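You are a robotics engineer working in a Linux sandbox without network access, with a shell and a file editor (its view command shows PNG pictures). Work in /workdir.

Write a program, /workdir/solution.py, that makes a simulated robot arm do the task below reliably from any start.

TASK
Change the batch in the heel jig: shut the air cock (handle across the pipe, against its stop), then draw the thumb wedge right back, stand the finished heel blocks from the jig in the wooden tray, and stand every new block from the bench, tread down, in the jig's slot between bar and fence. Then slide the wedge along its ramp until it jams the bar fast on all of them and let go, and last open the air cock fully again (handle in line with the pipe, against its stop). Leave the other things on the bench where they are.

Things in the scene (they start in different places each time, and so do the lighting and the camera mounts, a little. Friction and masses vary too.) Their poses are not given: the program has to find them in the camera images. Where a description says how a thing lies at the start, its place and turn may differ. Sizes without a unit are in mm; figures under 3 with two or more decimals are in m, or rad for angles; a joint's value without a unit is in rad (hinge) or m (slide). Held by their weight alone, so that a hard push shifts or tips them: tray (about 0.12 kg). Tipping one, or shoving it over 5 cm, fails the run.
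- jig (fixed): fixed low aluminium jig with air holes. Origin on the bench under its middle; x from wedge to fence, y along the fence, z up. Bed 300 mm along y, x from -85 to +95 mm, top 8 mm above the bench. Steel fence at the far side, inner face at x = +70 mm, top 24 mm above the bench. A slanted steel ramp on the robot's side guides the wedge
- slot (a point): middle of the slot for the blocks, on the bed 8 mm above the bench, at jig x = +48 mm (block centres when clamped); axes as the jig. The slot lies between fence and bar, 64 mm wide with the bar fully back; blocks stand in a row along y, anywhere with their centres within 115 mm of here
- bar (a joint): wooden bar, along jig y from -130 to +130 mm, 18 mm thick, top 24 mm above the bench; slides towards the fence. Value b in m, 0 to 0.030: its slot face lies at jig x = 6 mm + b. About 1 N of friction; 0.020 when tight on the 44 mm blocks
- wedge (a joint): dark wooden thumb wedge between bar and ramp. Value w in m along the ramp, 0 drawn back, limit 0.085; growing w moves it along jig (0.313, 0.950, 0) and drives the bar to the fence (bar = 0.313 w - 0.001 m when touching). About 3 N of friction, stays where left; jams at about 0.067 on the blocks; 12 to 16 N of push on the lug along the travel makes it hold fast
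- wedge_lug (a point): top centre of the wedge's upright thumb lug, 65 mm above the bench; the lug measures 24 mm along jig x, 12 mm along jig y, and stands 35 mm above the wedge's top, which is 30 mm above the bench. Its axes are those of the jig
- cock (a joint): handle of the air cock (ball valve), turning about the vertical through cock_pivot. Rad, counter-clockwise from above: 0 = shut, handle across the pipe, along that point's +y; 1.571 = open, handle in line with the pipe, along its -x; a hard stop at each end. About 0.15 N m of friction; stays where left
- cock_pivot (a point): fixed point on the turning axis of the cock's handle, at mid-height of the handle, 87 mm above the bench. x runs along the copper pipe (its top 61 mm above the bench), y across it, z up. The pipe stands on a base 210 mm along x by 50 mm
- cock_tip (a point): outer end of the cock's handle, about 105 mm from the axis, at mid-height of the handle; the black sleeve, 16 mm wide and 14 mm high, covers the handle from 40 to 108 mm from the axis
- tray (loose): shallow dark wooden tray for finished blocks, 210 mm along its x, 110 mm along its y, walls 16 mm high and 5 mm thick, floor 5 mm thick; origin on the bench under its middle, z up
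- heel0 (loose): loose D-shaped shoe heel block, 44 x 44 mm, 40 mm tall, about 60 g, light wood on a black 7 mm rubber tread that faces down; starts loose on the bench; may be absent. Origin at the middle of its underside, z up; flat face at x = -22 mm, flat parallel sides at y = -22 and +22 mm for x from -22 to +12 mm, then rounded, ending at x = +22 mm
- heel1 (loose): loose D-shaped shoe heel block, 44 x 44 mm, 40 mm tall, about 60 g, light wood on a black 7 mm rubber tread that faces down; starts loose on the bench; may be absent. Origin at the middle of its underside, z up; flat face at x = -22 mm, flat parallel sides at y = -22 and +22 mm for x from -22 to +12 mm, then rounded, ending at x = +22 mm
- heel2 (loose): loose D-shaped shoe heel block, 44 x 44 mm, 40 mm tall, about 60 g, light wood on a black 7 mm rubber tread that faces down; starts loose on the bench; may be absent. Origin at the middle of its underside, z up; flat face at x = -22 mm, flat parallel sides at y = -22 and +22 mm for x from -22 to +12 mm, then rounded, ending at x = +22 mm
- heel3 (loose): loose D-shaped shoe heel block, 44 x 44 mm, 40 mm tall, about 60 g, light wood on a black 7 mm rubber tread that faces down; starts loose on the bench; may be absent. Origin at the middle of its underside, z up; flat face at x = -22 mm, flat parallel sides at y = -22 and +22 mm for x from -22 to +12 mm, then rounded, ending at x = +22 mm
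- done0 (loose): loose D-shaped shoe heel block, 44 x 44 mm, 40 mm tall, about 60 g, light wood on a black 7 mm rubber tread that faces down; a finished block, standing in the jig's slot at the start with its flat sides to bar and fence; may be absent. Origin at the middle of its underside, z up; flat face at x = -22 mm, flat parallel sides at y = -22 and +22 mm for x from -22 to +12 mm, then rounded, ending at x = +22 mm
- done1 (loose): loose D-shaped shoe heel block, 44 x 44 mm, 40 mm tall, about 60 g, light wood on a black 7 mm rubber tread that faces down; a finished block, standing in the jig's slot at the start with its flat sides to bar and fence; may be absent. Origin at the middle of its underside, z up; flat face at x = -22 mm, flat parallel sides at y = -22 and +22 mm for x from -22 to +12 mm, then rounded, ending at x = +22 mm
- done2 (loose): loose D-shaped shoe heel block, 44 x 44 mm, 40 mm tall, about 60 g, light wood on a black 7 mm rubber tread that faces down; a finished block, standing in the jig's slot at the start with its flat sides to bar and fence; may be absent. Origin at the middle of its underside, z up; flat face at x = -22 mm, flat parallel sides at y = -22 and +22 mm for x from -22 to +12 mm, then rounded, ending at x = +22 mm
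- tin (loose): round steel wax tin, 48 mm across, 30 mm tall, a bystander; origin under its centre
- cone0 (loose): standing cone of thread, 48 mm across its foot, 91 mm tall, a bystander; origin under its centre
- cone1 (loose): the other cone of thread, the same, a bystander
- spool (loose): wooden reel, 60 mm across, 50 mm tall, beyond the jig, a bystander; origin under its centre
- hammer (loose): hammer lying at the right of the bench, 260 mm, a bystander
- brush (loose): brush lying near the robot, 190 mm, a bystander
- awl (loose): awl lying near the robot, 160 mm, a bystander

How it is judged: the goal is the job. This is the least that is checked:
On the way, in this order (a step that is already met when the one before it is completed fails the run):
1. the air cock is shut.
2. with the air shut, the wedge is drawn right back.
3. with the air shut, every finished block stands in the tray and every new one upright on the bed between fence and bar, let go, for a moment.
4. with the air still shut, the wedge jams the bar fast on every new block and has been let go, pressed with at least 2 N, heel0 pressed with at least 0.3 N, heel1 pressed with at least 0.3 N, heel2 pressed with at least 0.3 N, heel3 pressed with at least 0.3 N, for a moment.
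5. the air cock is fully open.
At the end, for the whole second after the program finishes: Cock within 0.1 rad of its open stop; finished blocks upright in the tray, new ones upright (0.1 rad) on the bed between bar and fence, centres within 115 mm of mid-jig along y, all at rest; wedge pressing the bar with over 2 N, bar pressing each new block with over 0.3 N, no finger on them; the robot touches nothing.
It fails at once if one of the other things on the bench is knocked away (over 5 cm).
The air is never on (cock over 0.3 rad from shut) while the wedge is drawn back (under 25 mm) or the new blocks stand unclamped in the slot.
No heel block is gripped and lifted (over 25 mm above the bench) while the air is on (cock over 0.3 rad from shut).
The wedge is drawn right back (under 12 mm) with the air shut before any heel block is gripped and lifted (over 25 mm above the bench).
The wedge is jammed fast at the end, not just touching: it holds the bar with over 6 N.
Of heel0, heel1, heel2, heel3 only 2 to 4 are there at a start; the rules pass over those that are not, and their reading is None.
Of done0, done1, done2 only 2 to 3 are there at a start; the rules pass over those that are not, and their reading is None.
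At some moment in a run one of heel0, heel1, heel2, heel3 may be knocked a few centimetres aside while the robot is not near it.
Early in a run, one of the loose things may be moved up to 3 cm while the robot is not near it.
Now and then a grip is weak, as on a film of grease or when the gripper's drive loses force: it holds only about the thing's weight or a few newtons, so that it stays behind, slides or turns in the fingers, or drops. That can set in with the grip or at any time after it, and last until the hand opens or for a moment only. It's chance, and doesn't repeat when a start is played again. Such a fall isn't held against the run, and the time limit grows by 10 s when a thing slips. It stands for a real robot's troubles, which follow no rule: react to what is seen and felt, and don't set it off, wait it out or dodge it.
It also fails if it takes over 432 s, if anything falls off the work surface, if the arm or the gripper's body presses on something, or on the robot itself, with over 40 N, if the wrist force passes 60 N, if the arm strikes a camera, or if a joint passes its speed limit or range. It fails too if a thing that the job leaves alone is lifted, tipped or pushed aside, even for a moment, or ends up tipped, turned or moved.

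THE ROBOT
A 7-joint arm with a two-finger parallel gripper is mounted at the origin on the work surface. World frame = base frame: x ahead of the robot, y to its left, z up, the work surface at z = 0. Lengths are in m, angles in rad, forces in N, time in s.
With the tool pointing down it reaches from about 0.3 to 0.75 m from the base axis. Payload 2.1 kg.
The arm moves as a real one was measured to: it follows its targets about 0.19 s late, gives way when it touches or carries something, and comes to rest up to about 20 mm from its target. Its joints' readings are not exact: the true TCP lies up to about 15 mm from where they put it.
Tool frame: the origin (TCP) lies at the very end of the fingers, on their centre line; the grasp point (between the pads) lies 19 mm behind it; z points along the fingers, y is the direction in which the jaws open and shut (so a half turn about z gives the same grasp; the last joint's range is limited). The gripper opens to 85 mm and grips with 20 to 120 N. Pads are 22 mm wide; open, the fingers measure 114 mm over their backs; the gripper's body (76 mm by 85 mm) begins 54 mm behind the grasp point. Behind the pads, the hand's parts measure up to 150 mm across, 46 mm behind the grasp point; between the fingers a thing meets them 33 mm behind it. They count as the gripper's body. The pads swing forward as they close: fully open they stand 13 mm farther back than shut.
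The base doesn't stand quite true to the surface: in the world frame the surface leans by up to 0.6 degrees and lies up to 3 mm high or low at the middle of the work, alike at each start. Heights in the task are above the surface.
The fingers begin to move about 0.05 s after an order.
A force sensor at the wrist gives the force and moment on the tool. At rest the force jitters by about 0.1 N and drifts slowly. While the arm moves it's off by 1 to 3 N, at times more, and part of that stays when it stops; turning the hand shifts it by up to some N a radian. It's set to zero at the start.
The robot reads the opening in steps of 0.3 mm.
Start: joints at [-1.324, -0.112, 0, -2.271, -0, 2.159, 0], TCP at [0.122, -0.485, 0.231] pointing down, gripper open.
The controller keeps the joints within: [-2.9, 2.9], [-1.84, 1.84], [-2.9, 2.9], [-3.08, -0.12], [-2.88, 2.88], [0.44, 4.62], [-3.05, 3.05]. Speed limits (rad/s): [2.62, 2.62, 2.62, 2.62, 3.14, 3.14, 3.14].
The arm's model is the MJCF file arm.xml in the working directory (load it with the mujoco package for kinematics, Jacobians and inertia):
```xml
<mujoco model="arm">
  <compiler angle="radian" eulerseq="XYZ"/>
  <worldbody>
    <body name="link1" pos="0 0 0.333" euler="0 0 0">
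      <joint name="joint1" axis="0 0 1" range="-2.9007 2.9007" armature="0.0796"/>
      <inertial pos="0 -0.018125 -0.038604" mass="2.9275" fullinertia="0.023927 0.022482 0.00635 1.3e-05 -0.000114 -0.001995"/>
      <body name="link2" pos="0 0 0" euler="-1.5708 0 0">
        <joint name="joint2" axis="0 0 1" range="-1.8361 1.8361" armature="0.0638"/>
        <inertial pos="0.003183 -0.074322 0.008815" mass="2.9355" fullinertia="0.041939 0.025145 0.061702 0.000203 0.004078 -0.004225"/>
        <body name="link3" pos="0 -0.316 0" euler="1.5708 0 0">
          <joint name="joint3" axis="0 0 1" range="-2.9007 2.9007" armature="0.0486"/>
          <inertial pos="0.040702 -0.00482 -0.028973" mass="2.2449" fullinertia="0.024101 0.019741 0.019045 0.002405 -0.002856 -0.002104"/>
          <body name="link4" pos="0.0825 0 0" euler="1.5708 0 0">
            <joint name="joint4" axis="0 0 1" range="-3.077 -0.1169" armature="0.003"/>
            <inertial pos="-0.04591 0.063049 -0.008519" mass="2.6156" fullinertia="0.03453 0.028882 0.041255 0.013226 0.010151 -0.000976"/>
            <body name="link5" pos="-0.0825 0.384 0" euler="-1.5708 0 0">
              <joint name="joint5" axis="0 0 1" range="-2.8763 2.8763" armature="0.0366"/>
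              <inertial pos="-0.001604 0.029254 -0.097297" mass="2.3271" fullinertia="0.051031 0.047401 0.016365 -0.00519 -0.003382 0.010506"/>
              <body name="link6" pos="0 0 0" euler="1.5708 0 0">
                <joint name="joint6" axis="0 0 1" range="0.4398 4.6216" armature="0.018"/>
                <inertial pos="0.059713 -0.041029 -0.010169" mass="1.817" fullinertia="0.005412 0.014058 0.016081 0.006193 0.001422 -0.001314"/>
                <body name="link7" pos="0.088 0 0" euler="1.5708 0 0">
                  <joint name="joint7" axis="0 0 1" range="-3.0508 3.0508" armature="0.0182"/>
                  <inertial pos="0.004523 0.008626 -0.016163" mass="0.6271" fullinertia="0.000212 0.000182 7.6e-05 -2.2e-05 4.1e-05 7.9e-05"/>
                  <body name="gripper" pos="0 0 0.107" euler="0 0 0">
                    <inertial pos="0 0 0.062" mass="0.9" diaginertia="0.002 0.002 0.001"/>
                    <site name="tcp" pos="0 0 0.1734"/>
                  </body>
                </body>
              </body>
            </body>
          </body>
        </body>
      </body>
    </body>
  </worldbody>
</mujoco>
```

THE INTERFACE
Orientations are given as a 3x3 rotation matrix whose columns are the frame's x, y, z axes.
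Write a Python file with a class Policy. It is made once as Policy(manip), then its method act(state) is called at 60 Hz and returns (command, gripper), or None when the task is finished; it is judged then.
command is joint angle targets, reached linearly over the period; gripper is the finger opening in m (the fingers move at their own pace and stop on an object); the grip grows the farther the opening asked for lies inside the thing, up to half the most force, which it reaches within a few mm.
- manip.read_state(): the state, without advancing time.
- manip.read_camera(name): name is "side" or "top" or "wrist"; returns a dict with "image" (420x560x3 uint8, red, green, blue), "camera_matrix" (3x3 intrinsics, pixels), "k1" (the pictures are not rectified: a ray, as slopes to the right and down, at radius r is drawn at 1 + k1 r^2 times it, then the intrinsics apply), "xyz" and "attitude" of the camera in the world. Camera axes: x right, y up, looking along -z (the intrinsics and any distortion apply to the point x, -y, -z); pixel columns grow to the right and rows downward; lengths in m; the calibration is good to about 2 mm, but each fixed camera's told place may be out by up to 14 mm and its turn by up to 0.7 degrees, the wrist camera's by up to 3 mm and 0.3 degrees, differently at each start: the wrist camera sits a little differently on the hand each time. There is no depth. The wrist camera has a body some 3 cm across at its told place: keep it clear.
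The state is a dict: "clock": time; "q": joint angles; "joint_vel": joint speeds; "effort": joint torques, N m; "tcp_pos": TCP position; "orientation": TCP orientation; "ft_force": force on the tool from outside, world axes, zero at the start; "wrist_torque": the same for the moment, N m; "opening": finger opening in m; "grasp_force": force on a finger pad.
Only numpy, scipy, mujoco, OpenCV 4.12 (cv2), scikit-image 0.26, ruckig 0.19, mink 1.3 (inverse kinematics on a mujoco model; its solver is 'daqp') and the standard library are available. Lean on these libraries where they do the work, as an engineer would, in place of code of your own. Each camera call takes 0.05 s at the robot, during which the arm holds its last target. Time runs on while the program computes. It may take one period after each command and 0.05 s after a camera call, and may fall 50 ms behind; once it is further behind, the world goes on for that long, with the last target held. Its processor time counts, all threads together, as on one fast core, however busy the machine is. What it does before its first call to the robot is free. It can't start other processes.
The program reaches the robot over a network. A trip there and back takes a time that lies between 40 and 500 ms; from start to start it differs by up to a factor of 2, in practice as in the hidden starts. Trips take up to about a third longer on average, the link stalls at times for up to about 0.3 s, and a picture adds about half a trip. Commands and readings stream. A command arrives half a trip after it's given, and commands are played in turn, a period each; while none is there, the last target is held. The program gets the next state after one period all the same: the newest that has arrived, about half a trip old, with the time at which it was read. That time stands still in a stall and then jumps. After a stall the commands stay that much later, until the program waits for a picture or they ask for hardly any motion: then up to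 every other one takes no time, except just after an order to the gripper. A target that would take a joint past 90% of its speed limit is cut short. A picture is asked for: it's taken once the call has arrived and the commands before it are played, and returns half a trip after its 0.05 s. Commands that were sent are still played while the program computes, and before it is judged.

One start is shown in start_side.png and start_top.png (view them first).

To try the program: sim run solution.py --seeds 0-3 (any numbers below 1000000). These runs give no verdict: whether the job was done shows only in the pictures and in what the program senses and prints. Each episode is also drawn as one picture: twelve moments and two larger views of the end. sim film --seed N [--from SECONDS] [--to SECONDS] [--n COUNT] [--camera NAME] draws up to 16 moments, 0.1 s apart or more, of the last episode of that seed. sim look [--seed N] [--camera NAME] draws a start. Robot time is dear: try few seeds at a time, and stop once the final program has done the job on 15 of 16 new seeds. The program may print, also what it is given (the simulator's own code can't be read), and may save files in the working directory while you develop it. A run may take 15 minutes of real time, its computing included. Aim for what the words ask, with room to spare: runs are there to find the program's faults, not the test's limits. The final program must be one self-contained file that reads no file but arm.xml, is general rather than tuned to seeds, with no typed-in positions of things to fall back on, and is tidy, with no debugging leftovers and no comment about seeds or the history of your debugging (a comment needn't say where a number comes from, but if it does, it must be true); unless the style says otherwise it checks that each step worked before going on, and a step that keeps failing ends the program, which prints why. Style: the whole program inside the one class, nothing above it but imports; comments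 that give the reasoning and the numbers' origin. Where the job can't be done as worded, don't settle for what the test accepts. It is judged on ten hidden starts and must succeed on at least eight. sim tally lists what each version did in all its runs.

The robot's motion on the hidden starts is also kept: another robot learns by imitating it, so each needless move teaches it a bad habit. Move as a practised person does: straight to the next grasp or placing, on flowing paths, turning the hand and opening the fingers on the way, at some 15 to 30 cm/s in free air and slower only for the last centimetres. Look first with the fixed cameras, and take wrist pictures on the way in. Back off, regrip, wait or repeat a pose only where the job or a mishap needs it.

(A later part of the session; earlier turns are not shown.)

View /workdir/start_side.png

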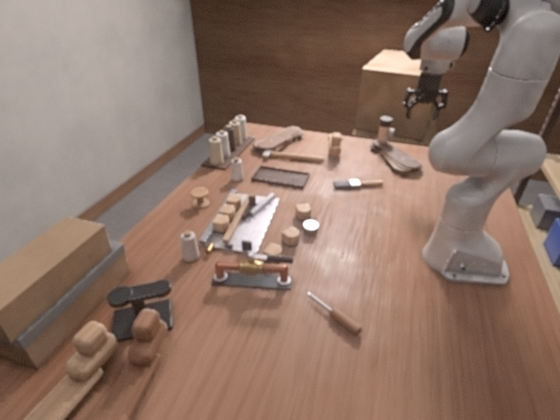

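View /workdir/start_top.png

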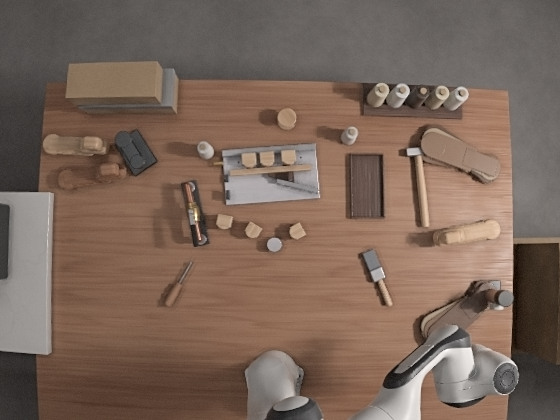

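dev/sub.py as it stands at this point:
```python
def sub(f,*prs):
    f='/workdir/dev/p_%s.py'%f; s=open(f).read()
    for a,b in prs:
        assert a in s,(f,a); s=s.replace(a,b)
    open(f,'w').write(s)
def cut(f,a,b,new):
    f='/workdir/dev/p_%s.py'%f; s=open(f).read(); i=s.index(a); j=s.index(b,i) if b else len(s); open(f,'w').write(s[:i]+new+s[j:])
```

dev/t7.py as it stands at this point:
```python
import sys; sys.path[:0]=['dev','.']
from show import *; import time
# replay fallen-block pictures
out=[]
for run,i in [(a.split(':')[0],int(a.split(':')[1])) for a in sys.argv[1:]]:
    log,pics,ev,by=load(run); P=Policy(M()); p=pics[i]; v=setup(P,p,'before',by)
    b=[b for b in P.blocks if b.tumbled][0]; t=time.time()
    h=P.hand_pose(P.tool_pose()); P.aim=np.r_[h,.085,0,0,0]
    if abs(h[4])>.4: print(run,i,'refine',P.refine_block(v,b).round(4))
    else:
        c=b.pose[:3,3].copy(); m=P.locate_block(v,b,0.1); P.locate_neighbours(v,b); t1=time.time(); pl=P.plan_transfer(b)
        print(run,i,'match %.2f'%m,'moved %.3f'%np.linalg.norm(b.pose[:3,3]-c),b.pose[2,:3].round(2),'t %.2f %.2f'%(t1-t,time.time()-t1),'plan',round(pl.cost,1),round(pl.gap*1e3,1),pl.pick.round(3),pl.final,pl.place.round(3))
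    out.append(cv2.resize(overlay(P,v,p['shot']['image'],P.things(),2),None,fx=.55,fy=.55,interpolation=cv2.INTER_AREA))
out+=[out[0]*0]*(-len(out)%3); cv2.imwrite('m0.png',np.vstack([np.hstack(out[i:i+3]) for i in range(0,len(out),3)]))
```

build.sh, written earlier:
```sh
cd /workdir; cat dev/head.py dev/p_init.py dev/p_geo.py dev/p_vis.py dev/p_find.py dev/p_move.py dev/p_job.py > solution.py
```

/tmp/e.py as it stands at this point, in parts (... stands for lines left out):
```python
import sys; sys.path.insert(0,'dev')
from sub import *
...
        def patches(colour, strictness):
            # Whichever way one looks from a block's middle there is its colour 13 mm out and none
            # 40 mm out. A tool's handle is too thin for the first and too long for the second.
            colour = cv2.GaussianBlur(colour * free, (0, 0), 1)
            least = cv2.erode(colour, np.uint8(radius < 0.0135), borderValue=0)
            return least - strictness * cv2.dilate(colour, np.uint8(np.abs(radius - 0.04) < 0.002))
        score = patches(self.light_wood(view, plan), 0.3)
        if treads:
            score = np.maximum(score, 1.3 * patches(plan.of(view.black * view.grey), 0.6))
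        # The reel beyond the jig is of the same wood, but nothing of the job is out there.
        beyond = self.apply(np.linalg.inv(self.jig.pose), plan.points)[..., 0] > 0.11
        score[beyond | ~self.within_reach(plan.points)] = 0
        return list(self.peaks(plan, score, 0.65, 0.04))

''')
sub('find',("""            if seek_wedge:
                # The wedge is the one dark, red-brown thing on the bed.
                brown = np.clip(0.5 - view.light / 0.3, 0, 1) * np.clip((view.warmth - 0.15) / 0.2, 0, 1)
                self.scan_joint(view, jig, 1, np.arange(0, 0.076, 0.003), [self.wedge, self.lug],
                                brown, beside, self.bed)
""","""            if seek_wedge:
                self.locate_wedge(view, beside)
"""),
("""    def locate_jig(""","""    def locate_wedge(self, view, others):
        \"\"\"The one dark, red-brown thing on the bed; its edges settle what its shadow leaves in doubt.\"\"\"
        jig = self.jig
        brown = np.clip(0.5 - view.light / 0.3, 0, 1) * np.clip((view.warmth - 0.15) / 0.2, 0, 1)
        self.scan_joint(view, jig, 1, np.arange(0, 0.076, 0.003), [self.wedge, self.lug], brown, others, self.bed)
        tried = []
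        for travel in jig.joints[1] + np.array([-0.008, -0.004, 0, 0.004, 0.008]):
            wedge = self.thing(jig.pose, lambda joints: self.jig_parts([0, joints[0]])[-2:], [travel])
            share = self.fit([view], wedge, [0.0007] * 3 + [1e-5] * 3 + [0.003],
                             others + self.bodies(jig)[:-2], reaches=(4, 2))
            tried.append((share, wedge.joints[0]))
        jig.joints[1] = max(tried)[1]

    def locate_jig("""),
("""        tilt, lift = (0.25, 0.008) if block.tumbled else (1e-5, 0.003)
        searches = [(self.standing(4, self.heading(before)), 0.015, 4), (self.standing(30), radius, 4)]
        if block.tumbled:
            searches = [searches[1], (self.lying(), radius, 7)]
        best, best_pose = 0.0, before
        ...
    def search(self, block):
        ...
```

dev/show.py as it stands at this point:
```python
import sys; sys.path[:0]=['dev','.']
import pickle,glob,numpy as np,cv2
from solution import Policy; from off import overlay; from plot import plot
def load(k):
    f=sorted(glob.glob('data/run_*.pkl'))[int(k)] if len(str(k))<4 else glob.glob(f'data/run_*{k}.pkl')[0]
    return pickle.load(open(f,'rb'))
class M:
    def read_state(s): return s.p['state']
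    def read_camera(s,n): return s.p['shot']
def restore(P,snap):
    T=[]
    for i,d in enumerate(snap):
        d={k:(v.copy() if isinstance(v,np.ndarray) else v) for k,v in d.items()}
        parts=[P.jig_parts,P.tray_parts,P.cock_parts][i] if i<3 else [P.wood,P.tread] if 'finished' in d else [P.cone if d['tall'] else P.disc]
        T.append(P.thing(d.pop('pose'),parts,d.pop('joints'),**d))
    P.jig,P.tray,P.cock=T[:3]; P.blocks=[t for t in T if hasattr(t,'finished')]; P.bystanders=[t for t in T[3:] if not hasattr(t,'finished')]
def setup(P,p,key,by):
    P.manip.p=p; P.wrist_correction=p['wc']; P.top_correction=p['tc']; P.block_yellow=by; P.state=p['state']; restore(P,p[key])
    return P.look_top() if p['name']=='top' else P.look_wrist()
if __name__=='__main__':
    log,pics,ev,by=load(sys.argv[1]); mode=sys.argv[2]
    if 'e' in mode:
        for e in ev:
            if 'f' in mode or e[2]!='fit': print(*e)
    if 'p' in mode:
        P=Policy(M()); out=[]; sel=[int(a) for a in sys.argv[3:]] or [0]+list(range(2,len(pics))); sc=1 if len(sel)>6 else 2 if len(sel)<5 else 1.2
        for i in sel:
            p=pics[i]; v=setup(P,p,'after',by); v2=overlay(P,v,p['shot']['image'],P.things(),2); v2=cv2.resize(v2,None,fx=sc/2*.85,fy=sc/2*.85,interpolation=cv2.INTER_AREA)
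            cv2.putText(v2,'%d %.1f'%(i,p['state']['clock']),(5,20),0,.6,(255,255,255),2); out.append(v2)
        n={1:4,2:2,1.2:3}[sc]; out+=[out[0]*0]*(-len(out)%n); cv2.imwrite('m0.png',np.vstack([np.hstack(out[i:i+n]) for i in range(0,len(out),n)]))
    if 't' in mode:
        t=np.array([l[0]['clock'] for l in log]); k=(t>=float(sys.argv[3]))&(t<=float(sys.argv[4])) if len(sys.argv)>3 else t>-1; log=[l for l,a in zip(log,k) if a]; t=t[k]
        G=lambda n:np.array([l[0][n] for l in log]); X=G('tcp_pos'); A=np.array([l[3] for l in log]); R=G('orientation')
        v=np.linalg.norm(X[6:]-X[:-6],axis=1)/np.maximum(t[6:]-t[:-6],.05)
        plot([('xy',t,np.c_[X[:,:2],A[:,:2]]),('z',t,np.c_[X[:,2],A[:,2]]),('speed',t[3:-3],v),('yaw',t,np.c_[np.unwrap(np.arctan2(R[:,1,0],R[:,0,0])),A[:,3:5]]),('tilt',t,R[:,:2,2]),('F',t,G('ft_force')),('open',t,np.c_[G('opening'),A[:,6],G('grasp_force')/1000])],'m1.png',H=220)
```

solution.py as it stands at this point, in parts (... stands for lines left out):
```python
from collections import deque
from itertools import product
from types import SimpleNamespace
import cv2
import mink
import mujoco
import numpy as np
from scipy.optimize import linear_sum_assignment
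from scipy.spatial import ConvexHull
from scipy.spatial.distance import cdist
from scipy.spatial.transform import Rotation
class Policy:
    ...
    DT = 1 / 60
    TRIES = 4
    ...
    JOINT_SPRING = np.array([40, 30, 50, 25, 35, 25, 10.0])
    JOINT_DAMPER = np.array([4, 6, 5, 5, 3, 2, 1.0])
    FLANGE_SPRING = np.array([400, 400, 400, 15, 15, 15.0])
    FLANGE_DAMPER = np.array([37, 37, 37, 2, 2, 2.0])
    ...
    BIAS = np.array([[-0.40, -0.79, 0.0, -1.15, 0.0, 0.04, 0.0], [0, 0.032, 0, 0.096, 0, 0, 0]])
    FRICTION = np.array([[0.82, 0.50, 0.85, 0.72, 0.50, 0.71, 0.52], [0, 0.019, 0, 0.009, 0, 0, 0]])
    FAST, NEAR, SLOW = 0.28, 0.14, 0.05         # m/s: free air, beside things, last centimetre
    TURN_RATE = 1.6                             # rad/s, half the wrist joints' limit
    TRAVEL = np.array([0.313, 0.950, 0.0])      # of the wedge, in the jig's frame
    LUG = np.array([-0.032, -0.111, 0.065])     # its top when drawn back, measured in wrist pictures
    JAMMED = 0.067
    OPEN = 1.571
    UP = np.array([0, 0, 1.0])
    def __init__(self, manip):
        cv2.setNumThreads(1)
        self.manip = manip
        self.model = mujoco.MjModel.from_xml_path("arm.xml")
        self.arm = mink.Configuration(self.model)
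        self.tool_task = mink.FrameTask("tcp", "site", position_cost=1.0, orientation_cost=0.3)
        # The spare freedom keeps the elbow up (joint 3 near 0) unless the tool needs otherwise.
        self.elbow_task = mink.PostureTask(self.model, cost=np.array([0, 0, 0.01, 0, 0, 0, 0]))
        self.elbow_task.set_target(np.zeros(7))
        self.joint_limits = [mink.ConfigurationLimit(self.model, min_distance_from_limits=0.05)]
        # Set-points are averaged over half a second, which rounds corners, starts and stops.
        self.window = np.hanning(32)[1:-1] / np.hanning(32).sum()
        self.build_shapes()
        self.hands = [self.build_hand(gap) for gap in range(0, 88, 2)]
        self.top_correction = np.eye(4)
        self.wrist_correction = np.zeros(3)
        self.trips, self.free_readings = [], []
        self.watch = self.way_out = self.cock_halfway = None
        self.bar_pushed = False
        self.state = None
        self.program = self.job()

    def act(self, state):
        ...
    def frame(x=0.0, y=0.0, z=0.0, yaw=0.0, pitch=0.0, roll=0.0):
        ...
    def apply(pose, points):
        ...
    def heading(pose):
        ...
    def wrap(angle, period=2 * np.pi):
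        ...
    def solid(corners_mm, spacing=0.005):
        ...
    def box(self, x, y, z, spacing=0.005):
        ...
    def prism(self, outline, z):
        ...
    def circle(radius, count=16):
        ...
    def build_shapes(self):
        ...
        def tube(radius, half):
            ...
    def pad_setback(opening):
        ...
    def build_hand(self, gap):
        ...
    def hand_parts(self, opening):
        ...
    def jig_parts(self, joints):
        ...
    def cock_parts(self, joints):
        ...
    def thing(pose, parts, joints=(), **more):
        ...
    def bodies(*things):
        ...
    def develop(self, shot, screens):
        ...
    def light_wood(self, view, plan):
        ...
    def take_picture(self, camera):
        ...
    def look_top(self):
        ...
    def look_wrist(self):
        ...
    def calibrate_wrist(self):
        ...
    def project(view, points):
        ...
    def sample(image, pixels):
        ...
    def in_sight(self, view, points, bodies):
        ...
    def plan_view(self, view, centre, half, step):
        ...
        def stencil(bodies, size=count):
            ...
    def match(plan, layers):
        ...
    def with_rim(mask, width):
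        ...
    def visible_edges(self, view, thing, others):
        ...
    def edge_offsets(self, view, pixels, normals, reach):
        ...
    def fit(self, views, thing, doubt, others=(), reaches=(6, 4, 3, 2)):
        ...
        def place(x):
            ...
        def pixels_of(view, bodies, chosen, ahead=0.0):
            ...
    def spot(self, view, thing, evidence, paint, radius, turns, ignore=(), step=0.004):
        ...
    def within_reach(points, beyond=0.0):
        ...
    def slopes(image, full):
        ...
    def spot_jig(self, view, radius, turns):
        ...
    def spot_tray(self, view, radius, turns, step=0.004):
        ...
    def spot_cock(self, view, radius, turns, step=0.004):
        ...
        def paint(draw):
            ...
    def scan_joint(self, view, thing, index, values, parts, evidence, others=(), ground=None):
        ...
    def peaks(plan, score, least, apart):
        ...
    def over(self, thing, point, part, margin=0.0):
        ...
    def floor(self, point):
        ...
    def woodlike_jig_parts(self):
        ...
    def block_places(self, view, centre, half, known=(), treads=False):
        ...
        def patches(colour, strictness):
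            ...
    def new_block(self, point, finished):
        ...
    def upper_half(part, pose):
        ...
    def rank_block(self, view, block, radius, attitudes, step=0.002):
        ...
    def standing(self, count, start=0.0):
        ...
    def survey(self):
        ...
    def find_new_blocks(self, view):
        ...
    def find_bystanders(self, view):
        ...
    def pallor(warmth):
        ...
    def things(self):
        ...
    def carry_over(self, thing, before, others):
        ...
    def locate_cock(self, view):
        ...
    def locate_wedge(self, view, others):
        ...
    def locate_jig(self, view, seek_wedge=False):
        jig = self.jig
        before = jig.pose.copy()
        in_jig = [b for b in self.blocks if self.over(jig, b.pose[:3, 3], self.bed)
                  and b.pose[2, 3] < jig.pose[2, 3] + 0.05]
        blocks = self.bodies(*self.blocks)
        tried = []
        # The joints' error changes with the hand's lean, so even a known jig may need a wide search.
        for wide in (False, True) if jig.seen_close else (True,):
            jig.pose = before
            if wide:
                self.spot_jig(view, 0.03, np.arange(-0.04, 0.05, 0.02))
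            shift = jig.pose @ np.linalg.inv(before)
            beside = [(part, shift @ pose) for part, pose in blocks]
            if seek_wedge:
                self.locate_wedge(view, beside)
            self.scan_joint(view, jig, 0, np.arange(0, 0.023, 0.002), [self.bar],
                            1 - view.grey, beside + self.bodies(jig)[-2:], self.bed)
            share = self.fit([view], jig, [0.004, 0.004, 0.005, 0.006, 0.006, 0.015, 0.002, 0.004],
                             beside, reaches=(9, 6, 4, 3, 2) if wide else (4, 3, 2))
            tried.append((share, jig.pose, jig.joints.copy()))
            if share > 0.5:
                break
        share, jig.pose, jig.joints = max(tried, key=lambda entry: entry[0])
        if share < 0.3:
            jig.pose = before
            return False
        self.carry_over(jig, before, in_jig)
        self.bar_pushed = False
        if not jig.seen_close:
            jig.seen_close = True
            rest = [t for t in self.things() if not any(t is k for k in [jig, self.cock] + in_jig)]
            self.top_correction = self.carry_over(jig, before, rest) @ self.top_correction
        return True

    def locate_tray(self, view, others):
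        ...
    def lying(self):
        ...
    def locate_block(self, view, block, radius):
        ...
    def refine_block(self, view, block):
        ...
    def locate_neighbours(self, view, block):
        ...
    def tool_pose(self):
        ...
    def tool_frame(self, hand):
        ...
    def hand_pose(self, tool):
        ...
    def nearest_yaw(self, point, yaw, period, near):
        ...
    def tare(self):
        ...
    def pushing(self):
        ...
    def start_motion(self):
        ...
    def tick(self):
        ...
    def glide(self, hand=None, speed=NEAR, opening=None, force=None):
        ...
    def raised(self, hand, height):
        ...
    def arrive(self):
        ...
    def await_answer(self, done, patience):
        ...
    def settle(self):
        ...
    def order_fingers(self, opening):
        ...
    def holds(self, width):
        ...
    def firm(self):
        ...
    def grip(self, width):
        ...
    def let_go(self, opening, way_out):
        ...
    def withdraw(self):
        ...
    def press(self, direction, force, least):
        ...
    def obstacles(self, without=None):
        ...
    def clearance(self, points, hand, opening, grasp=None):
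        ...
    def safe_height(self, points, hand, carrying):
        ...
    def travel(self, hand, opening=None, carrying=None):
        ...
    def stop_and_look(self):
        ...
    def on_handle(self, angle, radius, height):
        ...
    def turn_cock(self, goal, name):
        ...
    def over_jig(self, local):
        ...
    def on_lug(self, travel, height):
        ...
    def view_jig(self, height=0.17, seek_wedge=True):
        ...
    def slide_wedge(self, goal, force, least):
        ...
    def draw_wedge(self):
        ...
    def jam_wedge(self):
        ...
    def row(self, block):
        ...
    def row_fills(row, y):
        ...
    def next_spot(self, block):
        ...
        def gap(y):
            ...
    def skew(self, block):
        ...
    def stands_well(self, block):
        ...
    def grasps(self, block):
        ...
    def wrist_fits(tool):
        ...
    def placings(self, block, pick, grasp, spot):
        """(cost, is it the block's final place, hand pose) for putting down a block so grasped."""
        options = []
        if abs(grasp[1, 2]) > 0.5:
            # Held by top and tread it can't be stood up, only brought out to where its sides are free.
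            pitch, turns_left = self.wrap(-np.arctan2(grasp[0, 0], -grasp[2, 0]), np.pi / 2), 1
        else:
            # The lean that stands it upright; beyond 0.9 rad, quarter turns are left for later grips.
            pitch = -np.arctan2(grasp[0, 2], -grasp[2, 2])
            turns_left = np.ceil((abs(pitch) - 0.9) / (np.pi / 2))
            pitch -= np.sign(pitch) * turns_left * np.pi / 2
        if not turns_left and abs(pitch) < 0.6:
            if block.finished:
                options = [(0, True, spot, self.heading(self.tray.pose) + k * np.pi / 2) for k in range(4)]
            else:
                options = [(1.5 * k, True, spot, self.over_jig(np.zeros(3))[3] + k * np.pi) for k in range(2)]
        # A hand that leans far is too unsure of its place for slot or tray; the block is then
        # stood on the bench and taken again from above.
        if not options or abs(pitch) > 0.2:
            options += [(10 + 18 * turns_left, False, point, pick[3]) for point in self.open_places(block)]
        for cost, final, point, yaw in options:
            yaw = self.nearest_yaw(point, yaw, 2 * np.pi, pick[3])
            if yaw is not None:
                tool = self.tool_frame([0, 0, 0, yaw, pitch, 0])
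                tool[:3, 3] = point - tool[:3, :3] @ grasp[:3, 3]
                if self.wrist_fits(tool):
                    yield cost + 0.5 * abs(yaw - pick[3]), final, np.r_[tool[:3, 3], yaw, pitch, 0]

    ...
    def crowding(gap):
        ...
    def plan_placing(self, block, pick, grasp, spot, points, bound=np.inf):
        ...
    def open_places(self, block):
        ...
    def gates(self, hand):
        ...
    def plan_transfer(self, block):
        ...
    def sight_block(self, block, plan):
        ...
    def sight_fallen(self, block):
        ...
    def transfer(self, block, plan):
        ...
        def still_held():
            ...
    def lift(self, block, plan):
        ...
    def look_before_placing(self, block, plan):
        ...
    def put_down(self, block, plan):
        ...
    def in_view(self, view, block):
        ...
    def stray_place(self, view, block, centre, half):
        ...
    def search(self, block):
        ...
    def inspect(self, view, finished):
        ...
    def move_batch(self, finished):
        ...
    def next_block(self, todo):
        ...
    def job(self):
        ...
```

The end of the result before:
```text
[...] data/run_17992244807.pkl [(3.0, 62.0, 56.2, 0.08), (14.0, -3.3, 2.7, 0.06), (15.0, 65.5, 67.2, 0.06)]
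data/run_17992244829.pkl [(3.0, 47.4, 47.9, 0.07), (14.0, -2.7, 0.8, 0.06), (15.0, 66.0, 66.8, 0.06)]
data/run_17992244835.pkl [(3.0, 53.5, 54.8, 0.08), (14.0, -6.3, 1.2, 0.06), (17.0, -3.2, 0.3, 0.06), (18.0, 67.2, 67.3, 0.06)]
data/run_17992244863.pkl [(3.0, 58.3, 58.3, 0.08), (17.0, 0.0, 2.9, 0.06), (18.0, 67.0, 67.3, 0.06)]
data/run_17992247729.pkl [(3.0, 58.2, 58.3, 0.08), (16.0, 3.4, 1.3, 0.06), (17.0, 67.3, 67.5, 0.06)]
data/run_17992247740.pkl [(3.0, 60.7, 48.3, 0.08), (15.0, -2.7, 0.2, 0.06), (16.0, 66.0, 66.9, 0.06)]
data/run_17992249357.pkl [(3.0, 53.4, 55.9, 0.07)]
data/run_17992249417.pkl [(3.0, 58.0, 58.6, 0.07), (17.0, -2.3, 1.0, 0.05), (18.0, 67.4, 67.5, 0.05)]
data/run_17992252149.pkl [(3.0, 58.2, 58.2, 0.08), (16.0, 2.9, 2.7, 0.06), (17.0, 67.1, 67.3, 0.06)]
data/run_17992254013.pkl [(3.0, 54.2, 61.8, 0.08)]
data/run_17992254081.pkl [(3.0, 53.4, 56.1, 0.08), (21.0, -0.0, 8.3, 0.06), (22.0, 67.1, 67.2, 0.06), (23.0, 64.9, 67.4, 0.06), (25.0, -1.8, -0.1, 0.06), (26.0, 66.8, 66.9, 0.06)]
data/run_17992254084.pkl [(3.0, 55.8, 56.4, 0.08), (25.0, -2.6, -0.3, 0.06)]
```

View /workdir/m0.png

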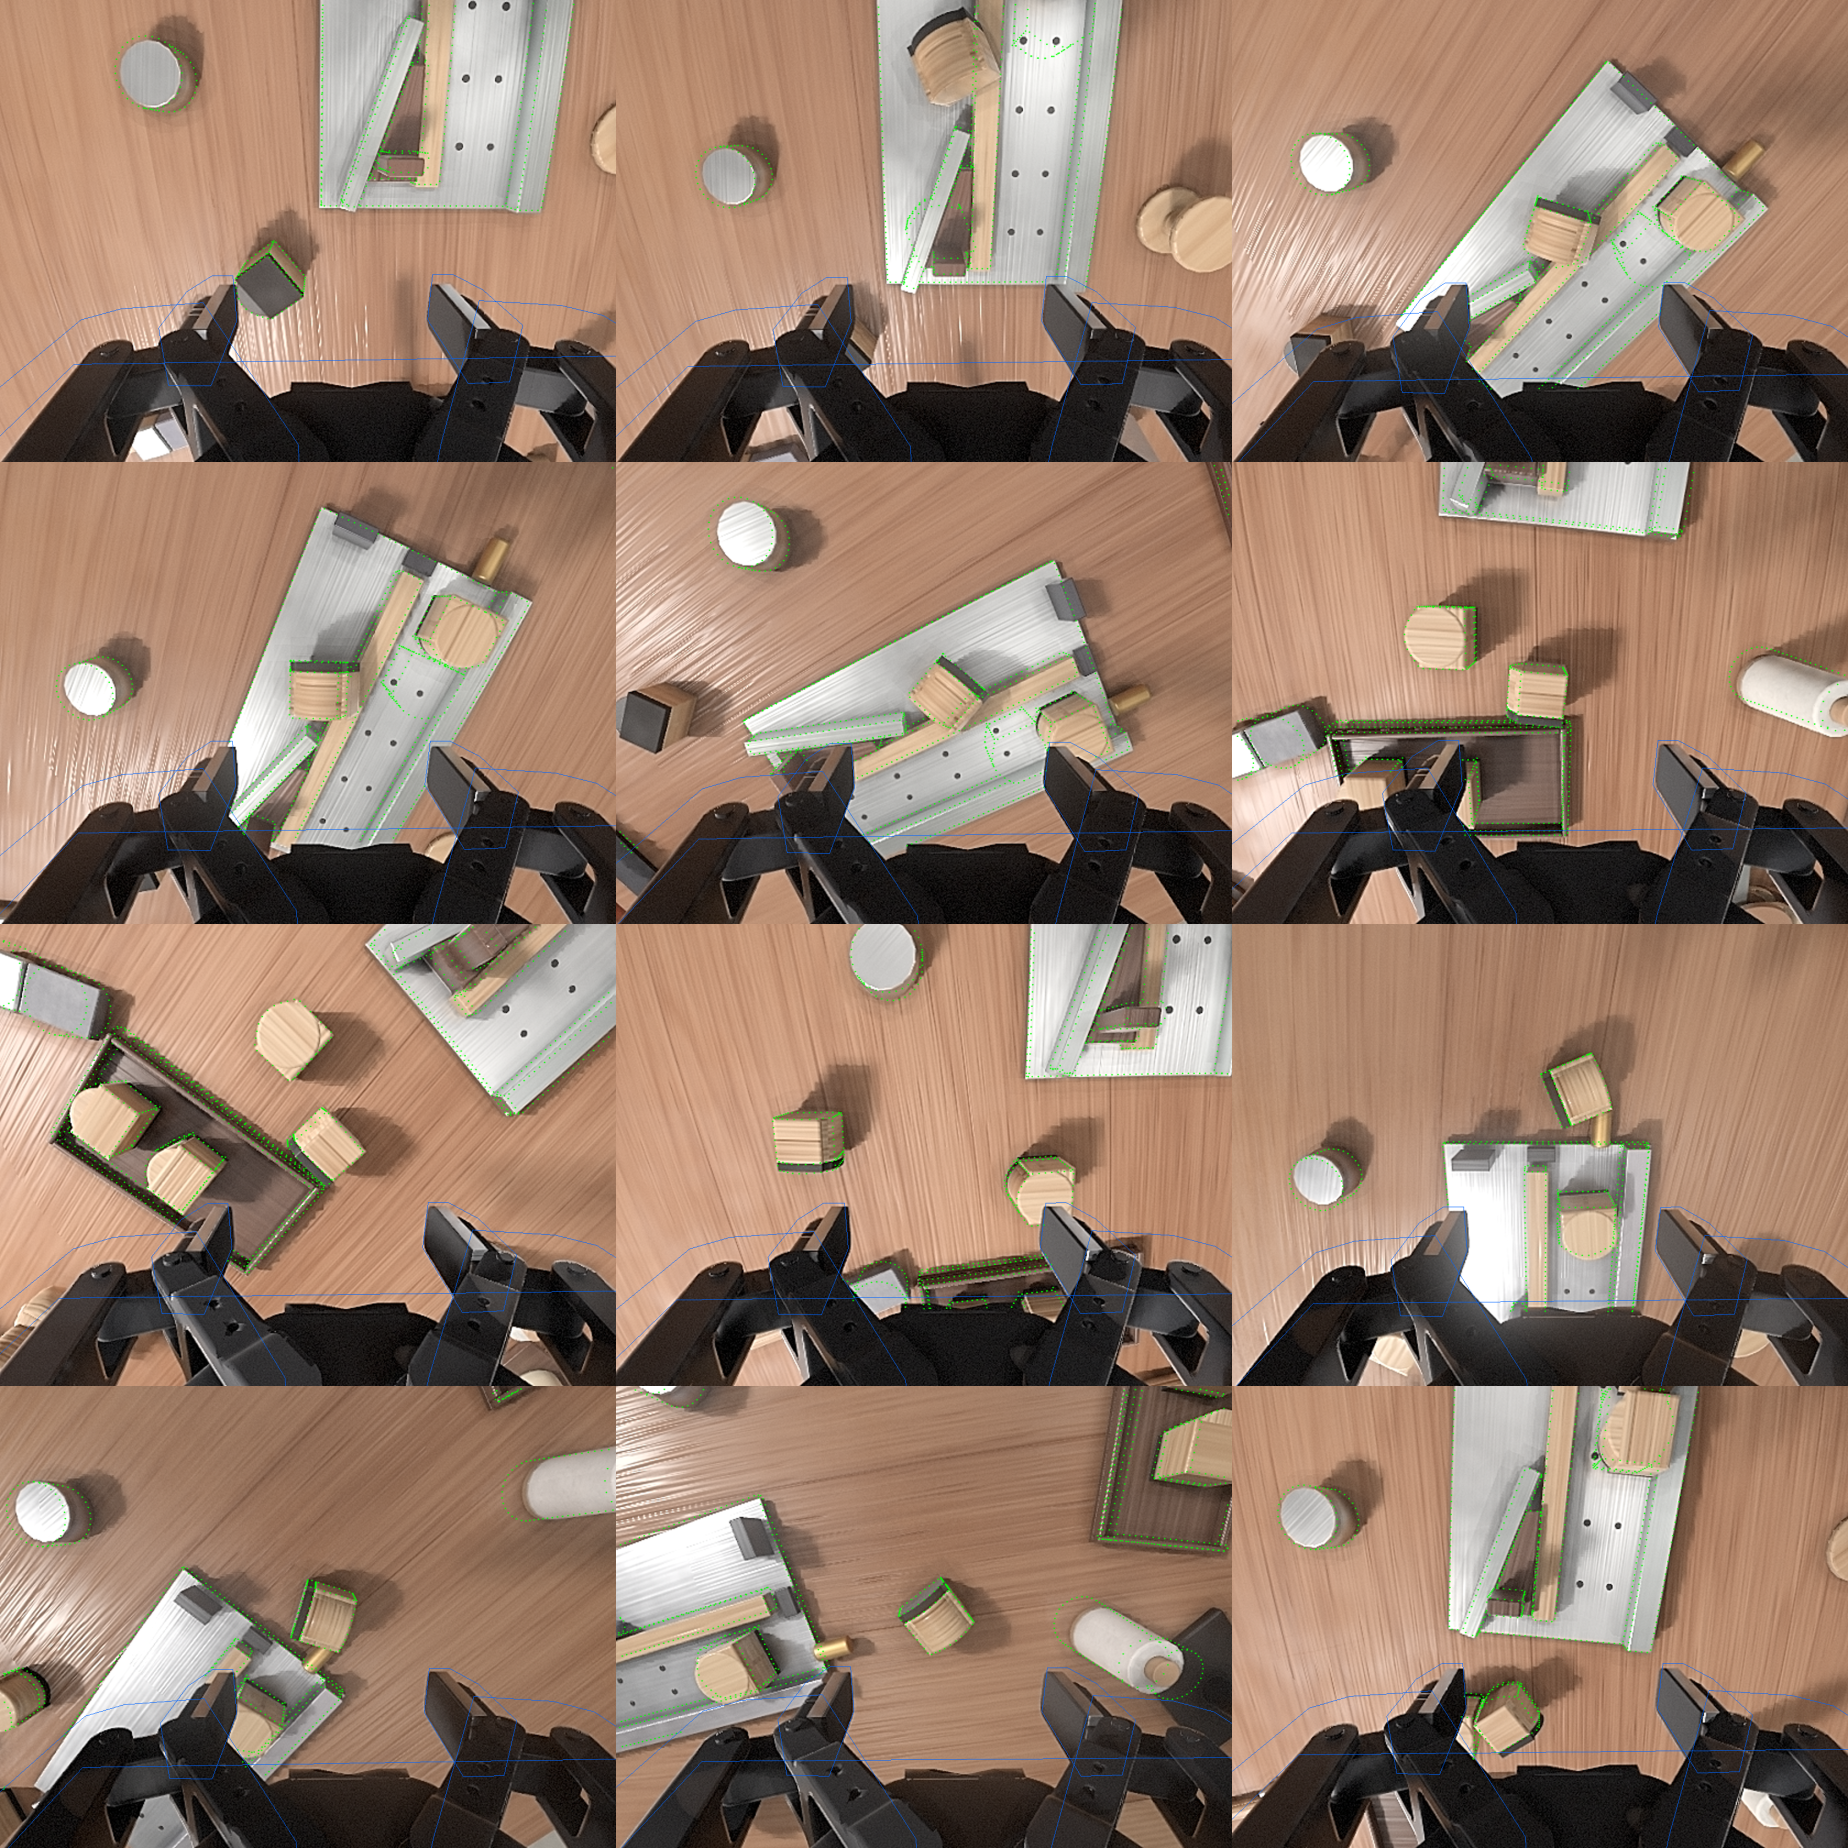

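```bash
cd /workdir && cat > /tmp/e.py <<'E'
import sys; sys.path.insert(0,'dev')
from sub import *
cut('find','    def locate_wedge(','    def locate_jig(','''    def locate_wedge(self, view, others):
        """The wedge's shadow can mislead the colour match by some mm; its edges settle that."""
        jig, tried = self.jig, []
        for travel in jig.joints[1] + np.arange(-0.009, 0.01, 0.003):
            wedge = self.thing(jig.pose, lambda joints: self.jig_parts([0, joints[0]])[-2:], [travel])
            share = self.fit([view], wedge, [0.0005] * 3 + [1e-5] * 3 + [0.003],
                             others + self.bodies(jig)[:-2], reaches=(3, 2))
            tried.append((share, wedge.joints[0]))
        jig.joints[1] = max(tried)[1]

''')
sub('find',("""                self.locate_wedge(view, beside)
""","""                # The wedge is the one dark, red-brown thing on the bed.
                brown = np.clip(0.5 - view.light / 0.3, 0, 1) * np.clip((view.warmth - 0.15) / 0.2, 0, 1)
                self.scan_joint(view, jig, 1, np.arange(0, 0.076, 0.003), [self.wedge, self.lug],
                                brown, beside, self.bed)
"""),("""        self.bar_pushed = False
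        if not jig.seen_close:""","""        self.bar_pushed = False
        if seek_wedge:
            self.locate_wedge(view, self.bodies(*self.blocks))
        if not jig.seen_close:"""),
("1.3 * patches(plan.of(view.black * view.grey), 0.6)","patches(plan.of(view.black * np.minimum(2 * view.grey, 1)), 0.5)"))
sub('job',("""            options += [(10 + 18 * turns_left, False, point, pick[3]) for point in self.open_places(block)]
""","""            # It is laid so that the hand leans across the line to the base, where reach is no limit.
            across = np.pi / 2 * (abs(grasp[1, 2]) < 0.5)
            options += [(10 + 18 * turns_left, False, point, np.arctan2(point[1], point[0]) + across + turn)
                        for point in self.open_places(block) for turn in (0, np.pi)]
"""))
E
python /tmp/e.py && sh dev/build.sh
python dev/t7.py 254013:11 254013:13 254081:11 254084:11 249357:6
python - <<'E'
import sys; sys.path[:0]=['dev','.']
from show import *; import time
log,pics,ev,by=load('254084'); P=Policy(M())
for i in (12,13,17,20,27,28):
    v=setup(P,pics[i],'before',by); b=[b for b in P.blocks if b.tumbled][0]
    top=pics[i]['name']=='top'; c=np.array([.5,0,.035]) if top else b.pose[:3,3]+[0,0,.01]
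    print(i,np.round(P.block_places(v,c,.5 if top else .3,treads=True),3)[:,:2].tolist(),P.stray_place(v,b,c,.5 if top else .3))
import glob; out=[]
for f in sorted(glob.glob('data/run_*'))[2:]:
    log,pics,ev,by=load(f[-10:-4]); o=[]
    v=setup(P,pics[0],'after',by); print('   top extra',len(P.block_places(v,np.array([.5,0,.035]),.5,treads=True))-len(P.blocks),end=' ')
    for i,p in enumerate(pics):
        if i>2 and p['name']=='wrist' and 'after' in p:
            v=setup(P,p,'before',by); l=P.apply(np.linalg.inv(P.jig.pose),p['state']['tcp_pos'])
            if np.linalg.norm(l[:2]-[-.015,-.06])<.02 and l[2]>.12:
                t=time.time(); P.locate_jig(v,True); o.append((i,round(P.jig.joints[1]*1000,1),round(p['after'][0]['joints'][1]*1000,1)))
                if i==3:
                    im=overlay(P,v,p['shot']['image'],P.things(),4); c=(P.project(v,P.apply(P.jig.pose,P.LUG+P.TRAVEL*P.jig.joints[1]))*4).astype(int); out.append(im[c[1]-400:c[1]+120,c[0]-150:c[0]+150])
    print(f[-10:-4],[tuple(map(float,k)) for k in o])
out+=[out[0]*0]*(-len(out)%7); cv2.imwrite('m0.png',np.vstack([np.hstack(out[i:i+7]) for i in range(0,len(out),7)]))
E
```

View /workdir/m0.png

```text
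254013 11 match 1.17 moved 0.002 [1.   0.01 0.04] t 0.30 0.10 plan 29.3 14.1 [ 0.588  0.142  0.02   0.538  0.    -0.008] False [0.518 0.177 0.02  1.901 0.038 0.   ]
254013 13 match 1.12 moved 0.003 [1.   0.06 0.02] t 0.29 0.10 plan 29.0 39.6 [ 0.597  0.208  0.022  0.499  0.    -0.056] False [0.597 0.208 0.02  1.906 0.021 0.   ]
254081 11 match 0.90 moved 0.100 [ 1.   -0.05 -0.03] t 0.29 0.07 plan 13.7 19.9 [ 0.283 -0.137  0.019 -1.677 -0.799 -0.065] False [ 0.355 -0.139  0.031 -1.961  0.804  0.   ]
254084 11 match 1.02 moved 0.067 [-0.01 -0.03 -1.  ] t 0.20 0.25 plan 32.9 14.8 [ 0.446 -0.186  0.017  0.568  0.8   -0.044] False [ 0.309 -0.147  0.02   1.119 -0.759  0.   ]
249357 6 match 1.16 moved 0.003 [ 1.    0.01 -0.05] t 0.34 0.50 plan 29.0 6.2 [ 0.51  -0.207  0.024 -2.529  0.     0.054] False [ 0.3   -0.172  0.019 -0.52  -0.01   0.   ]
12 [[0.452, -0.188]] [ 0.45230339 -0.18753686  0.03165558]
13 [[0.452, 0.375], [0.647, 0.12], [0.521, 0.378], [0.371, -0.255]] None
17 [[0.562, 0.047], [0.457, -0.184]] [0.56157813 0.04747705 0.04015954]
20 [[0.655, 0.122], [0.559, 0.044]] [0.55883272 0.0437725  0.03631458]
27 [[0.635, 0.016], [0.644, 0.118]] None
28 [[0.452, 0.378], [0.647, 0.12], [0.521, 0.375], [0.635, 0.015]] None
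   top extra -1 241112 [(3.0, 47.7, 47.8), (11.0, -1.6, 0.4), (12.0, 68.0, 68.0)]
   top extra -2 244807 [(3.0, 56.1, 56.2), (14.0, -3.2, 2.7), (15.0, 67.0, 67.2)]
   top extra -2 244829 [(3.0, 48.6, 47.9), (14.0, -2.3, 0.8), (15.0, 66.5, 66.8)]
   top extra 0 244835 [(3.0, 54.1, 54.8), (14.0, -2.1, 1.2), (17.0, 0.4, 0.3), (18.0, 67.8, 67.3)]
   top extra -2 244863 [(3.0, 59.2, 58.3), (17.0, -0.1, 2.9), (18.0, 67.6, 67.3)]
   top extra -2 247729 [(3.0, 58.0, 58.3), (16.0, 0.8, 1.3), (17.0, 67.4, 67.5)]
   top extra -2 247740 [(3.0, 48.3, 48.3), (15.0, 0.1, 0.2), (16.0, 66.8, 66.9)]
   top extra -2 249357 [(3.0, 52.9, 55.9)]
   top extra 0 249417 [(3.0, 58.5, 58.6), (17.0, 0.8, 1.0), (18.0, 67.5, 67.5)]
   top extra -2 252149 [(3.0, 57.1, 58.2), (16.0, -0.0, 2.7), (17.0, 67.2, 67.3)]
   top extra -2 254013 [(3.0, 53.4, 61.8)]
   top extra -2 254081 [(3.0, 53.1, 56.1), (21.0, 0.7, 8.3), (22.0, 64.9, 67.2), (23.0, 64.7, 67.4), (25.0, -2.4, -0.1), (26.0, 66.9, 66.9)]
   top extra 0 254084 [(3.0, 56.2, 56.4), (25.0, -3.0, -0.3)]
```

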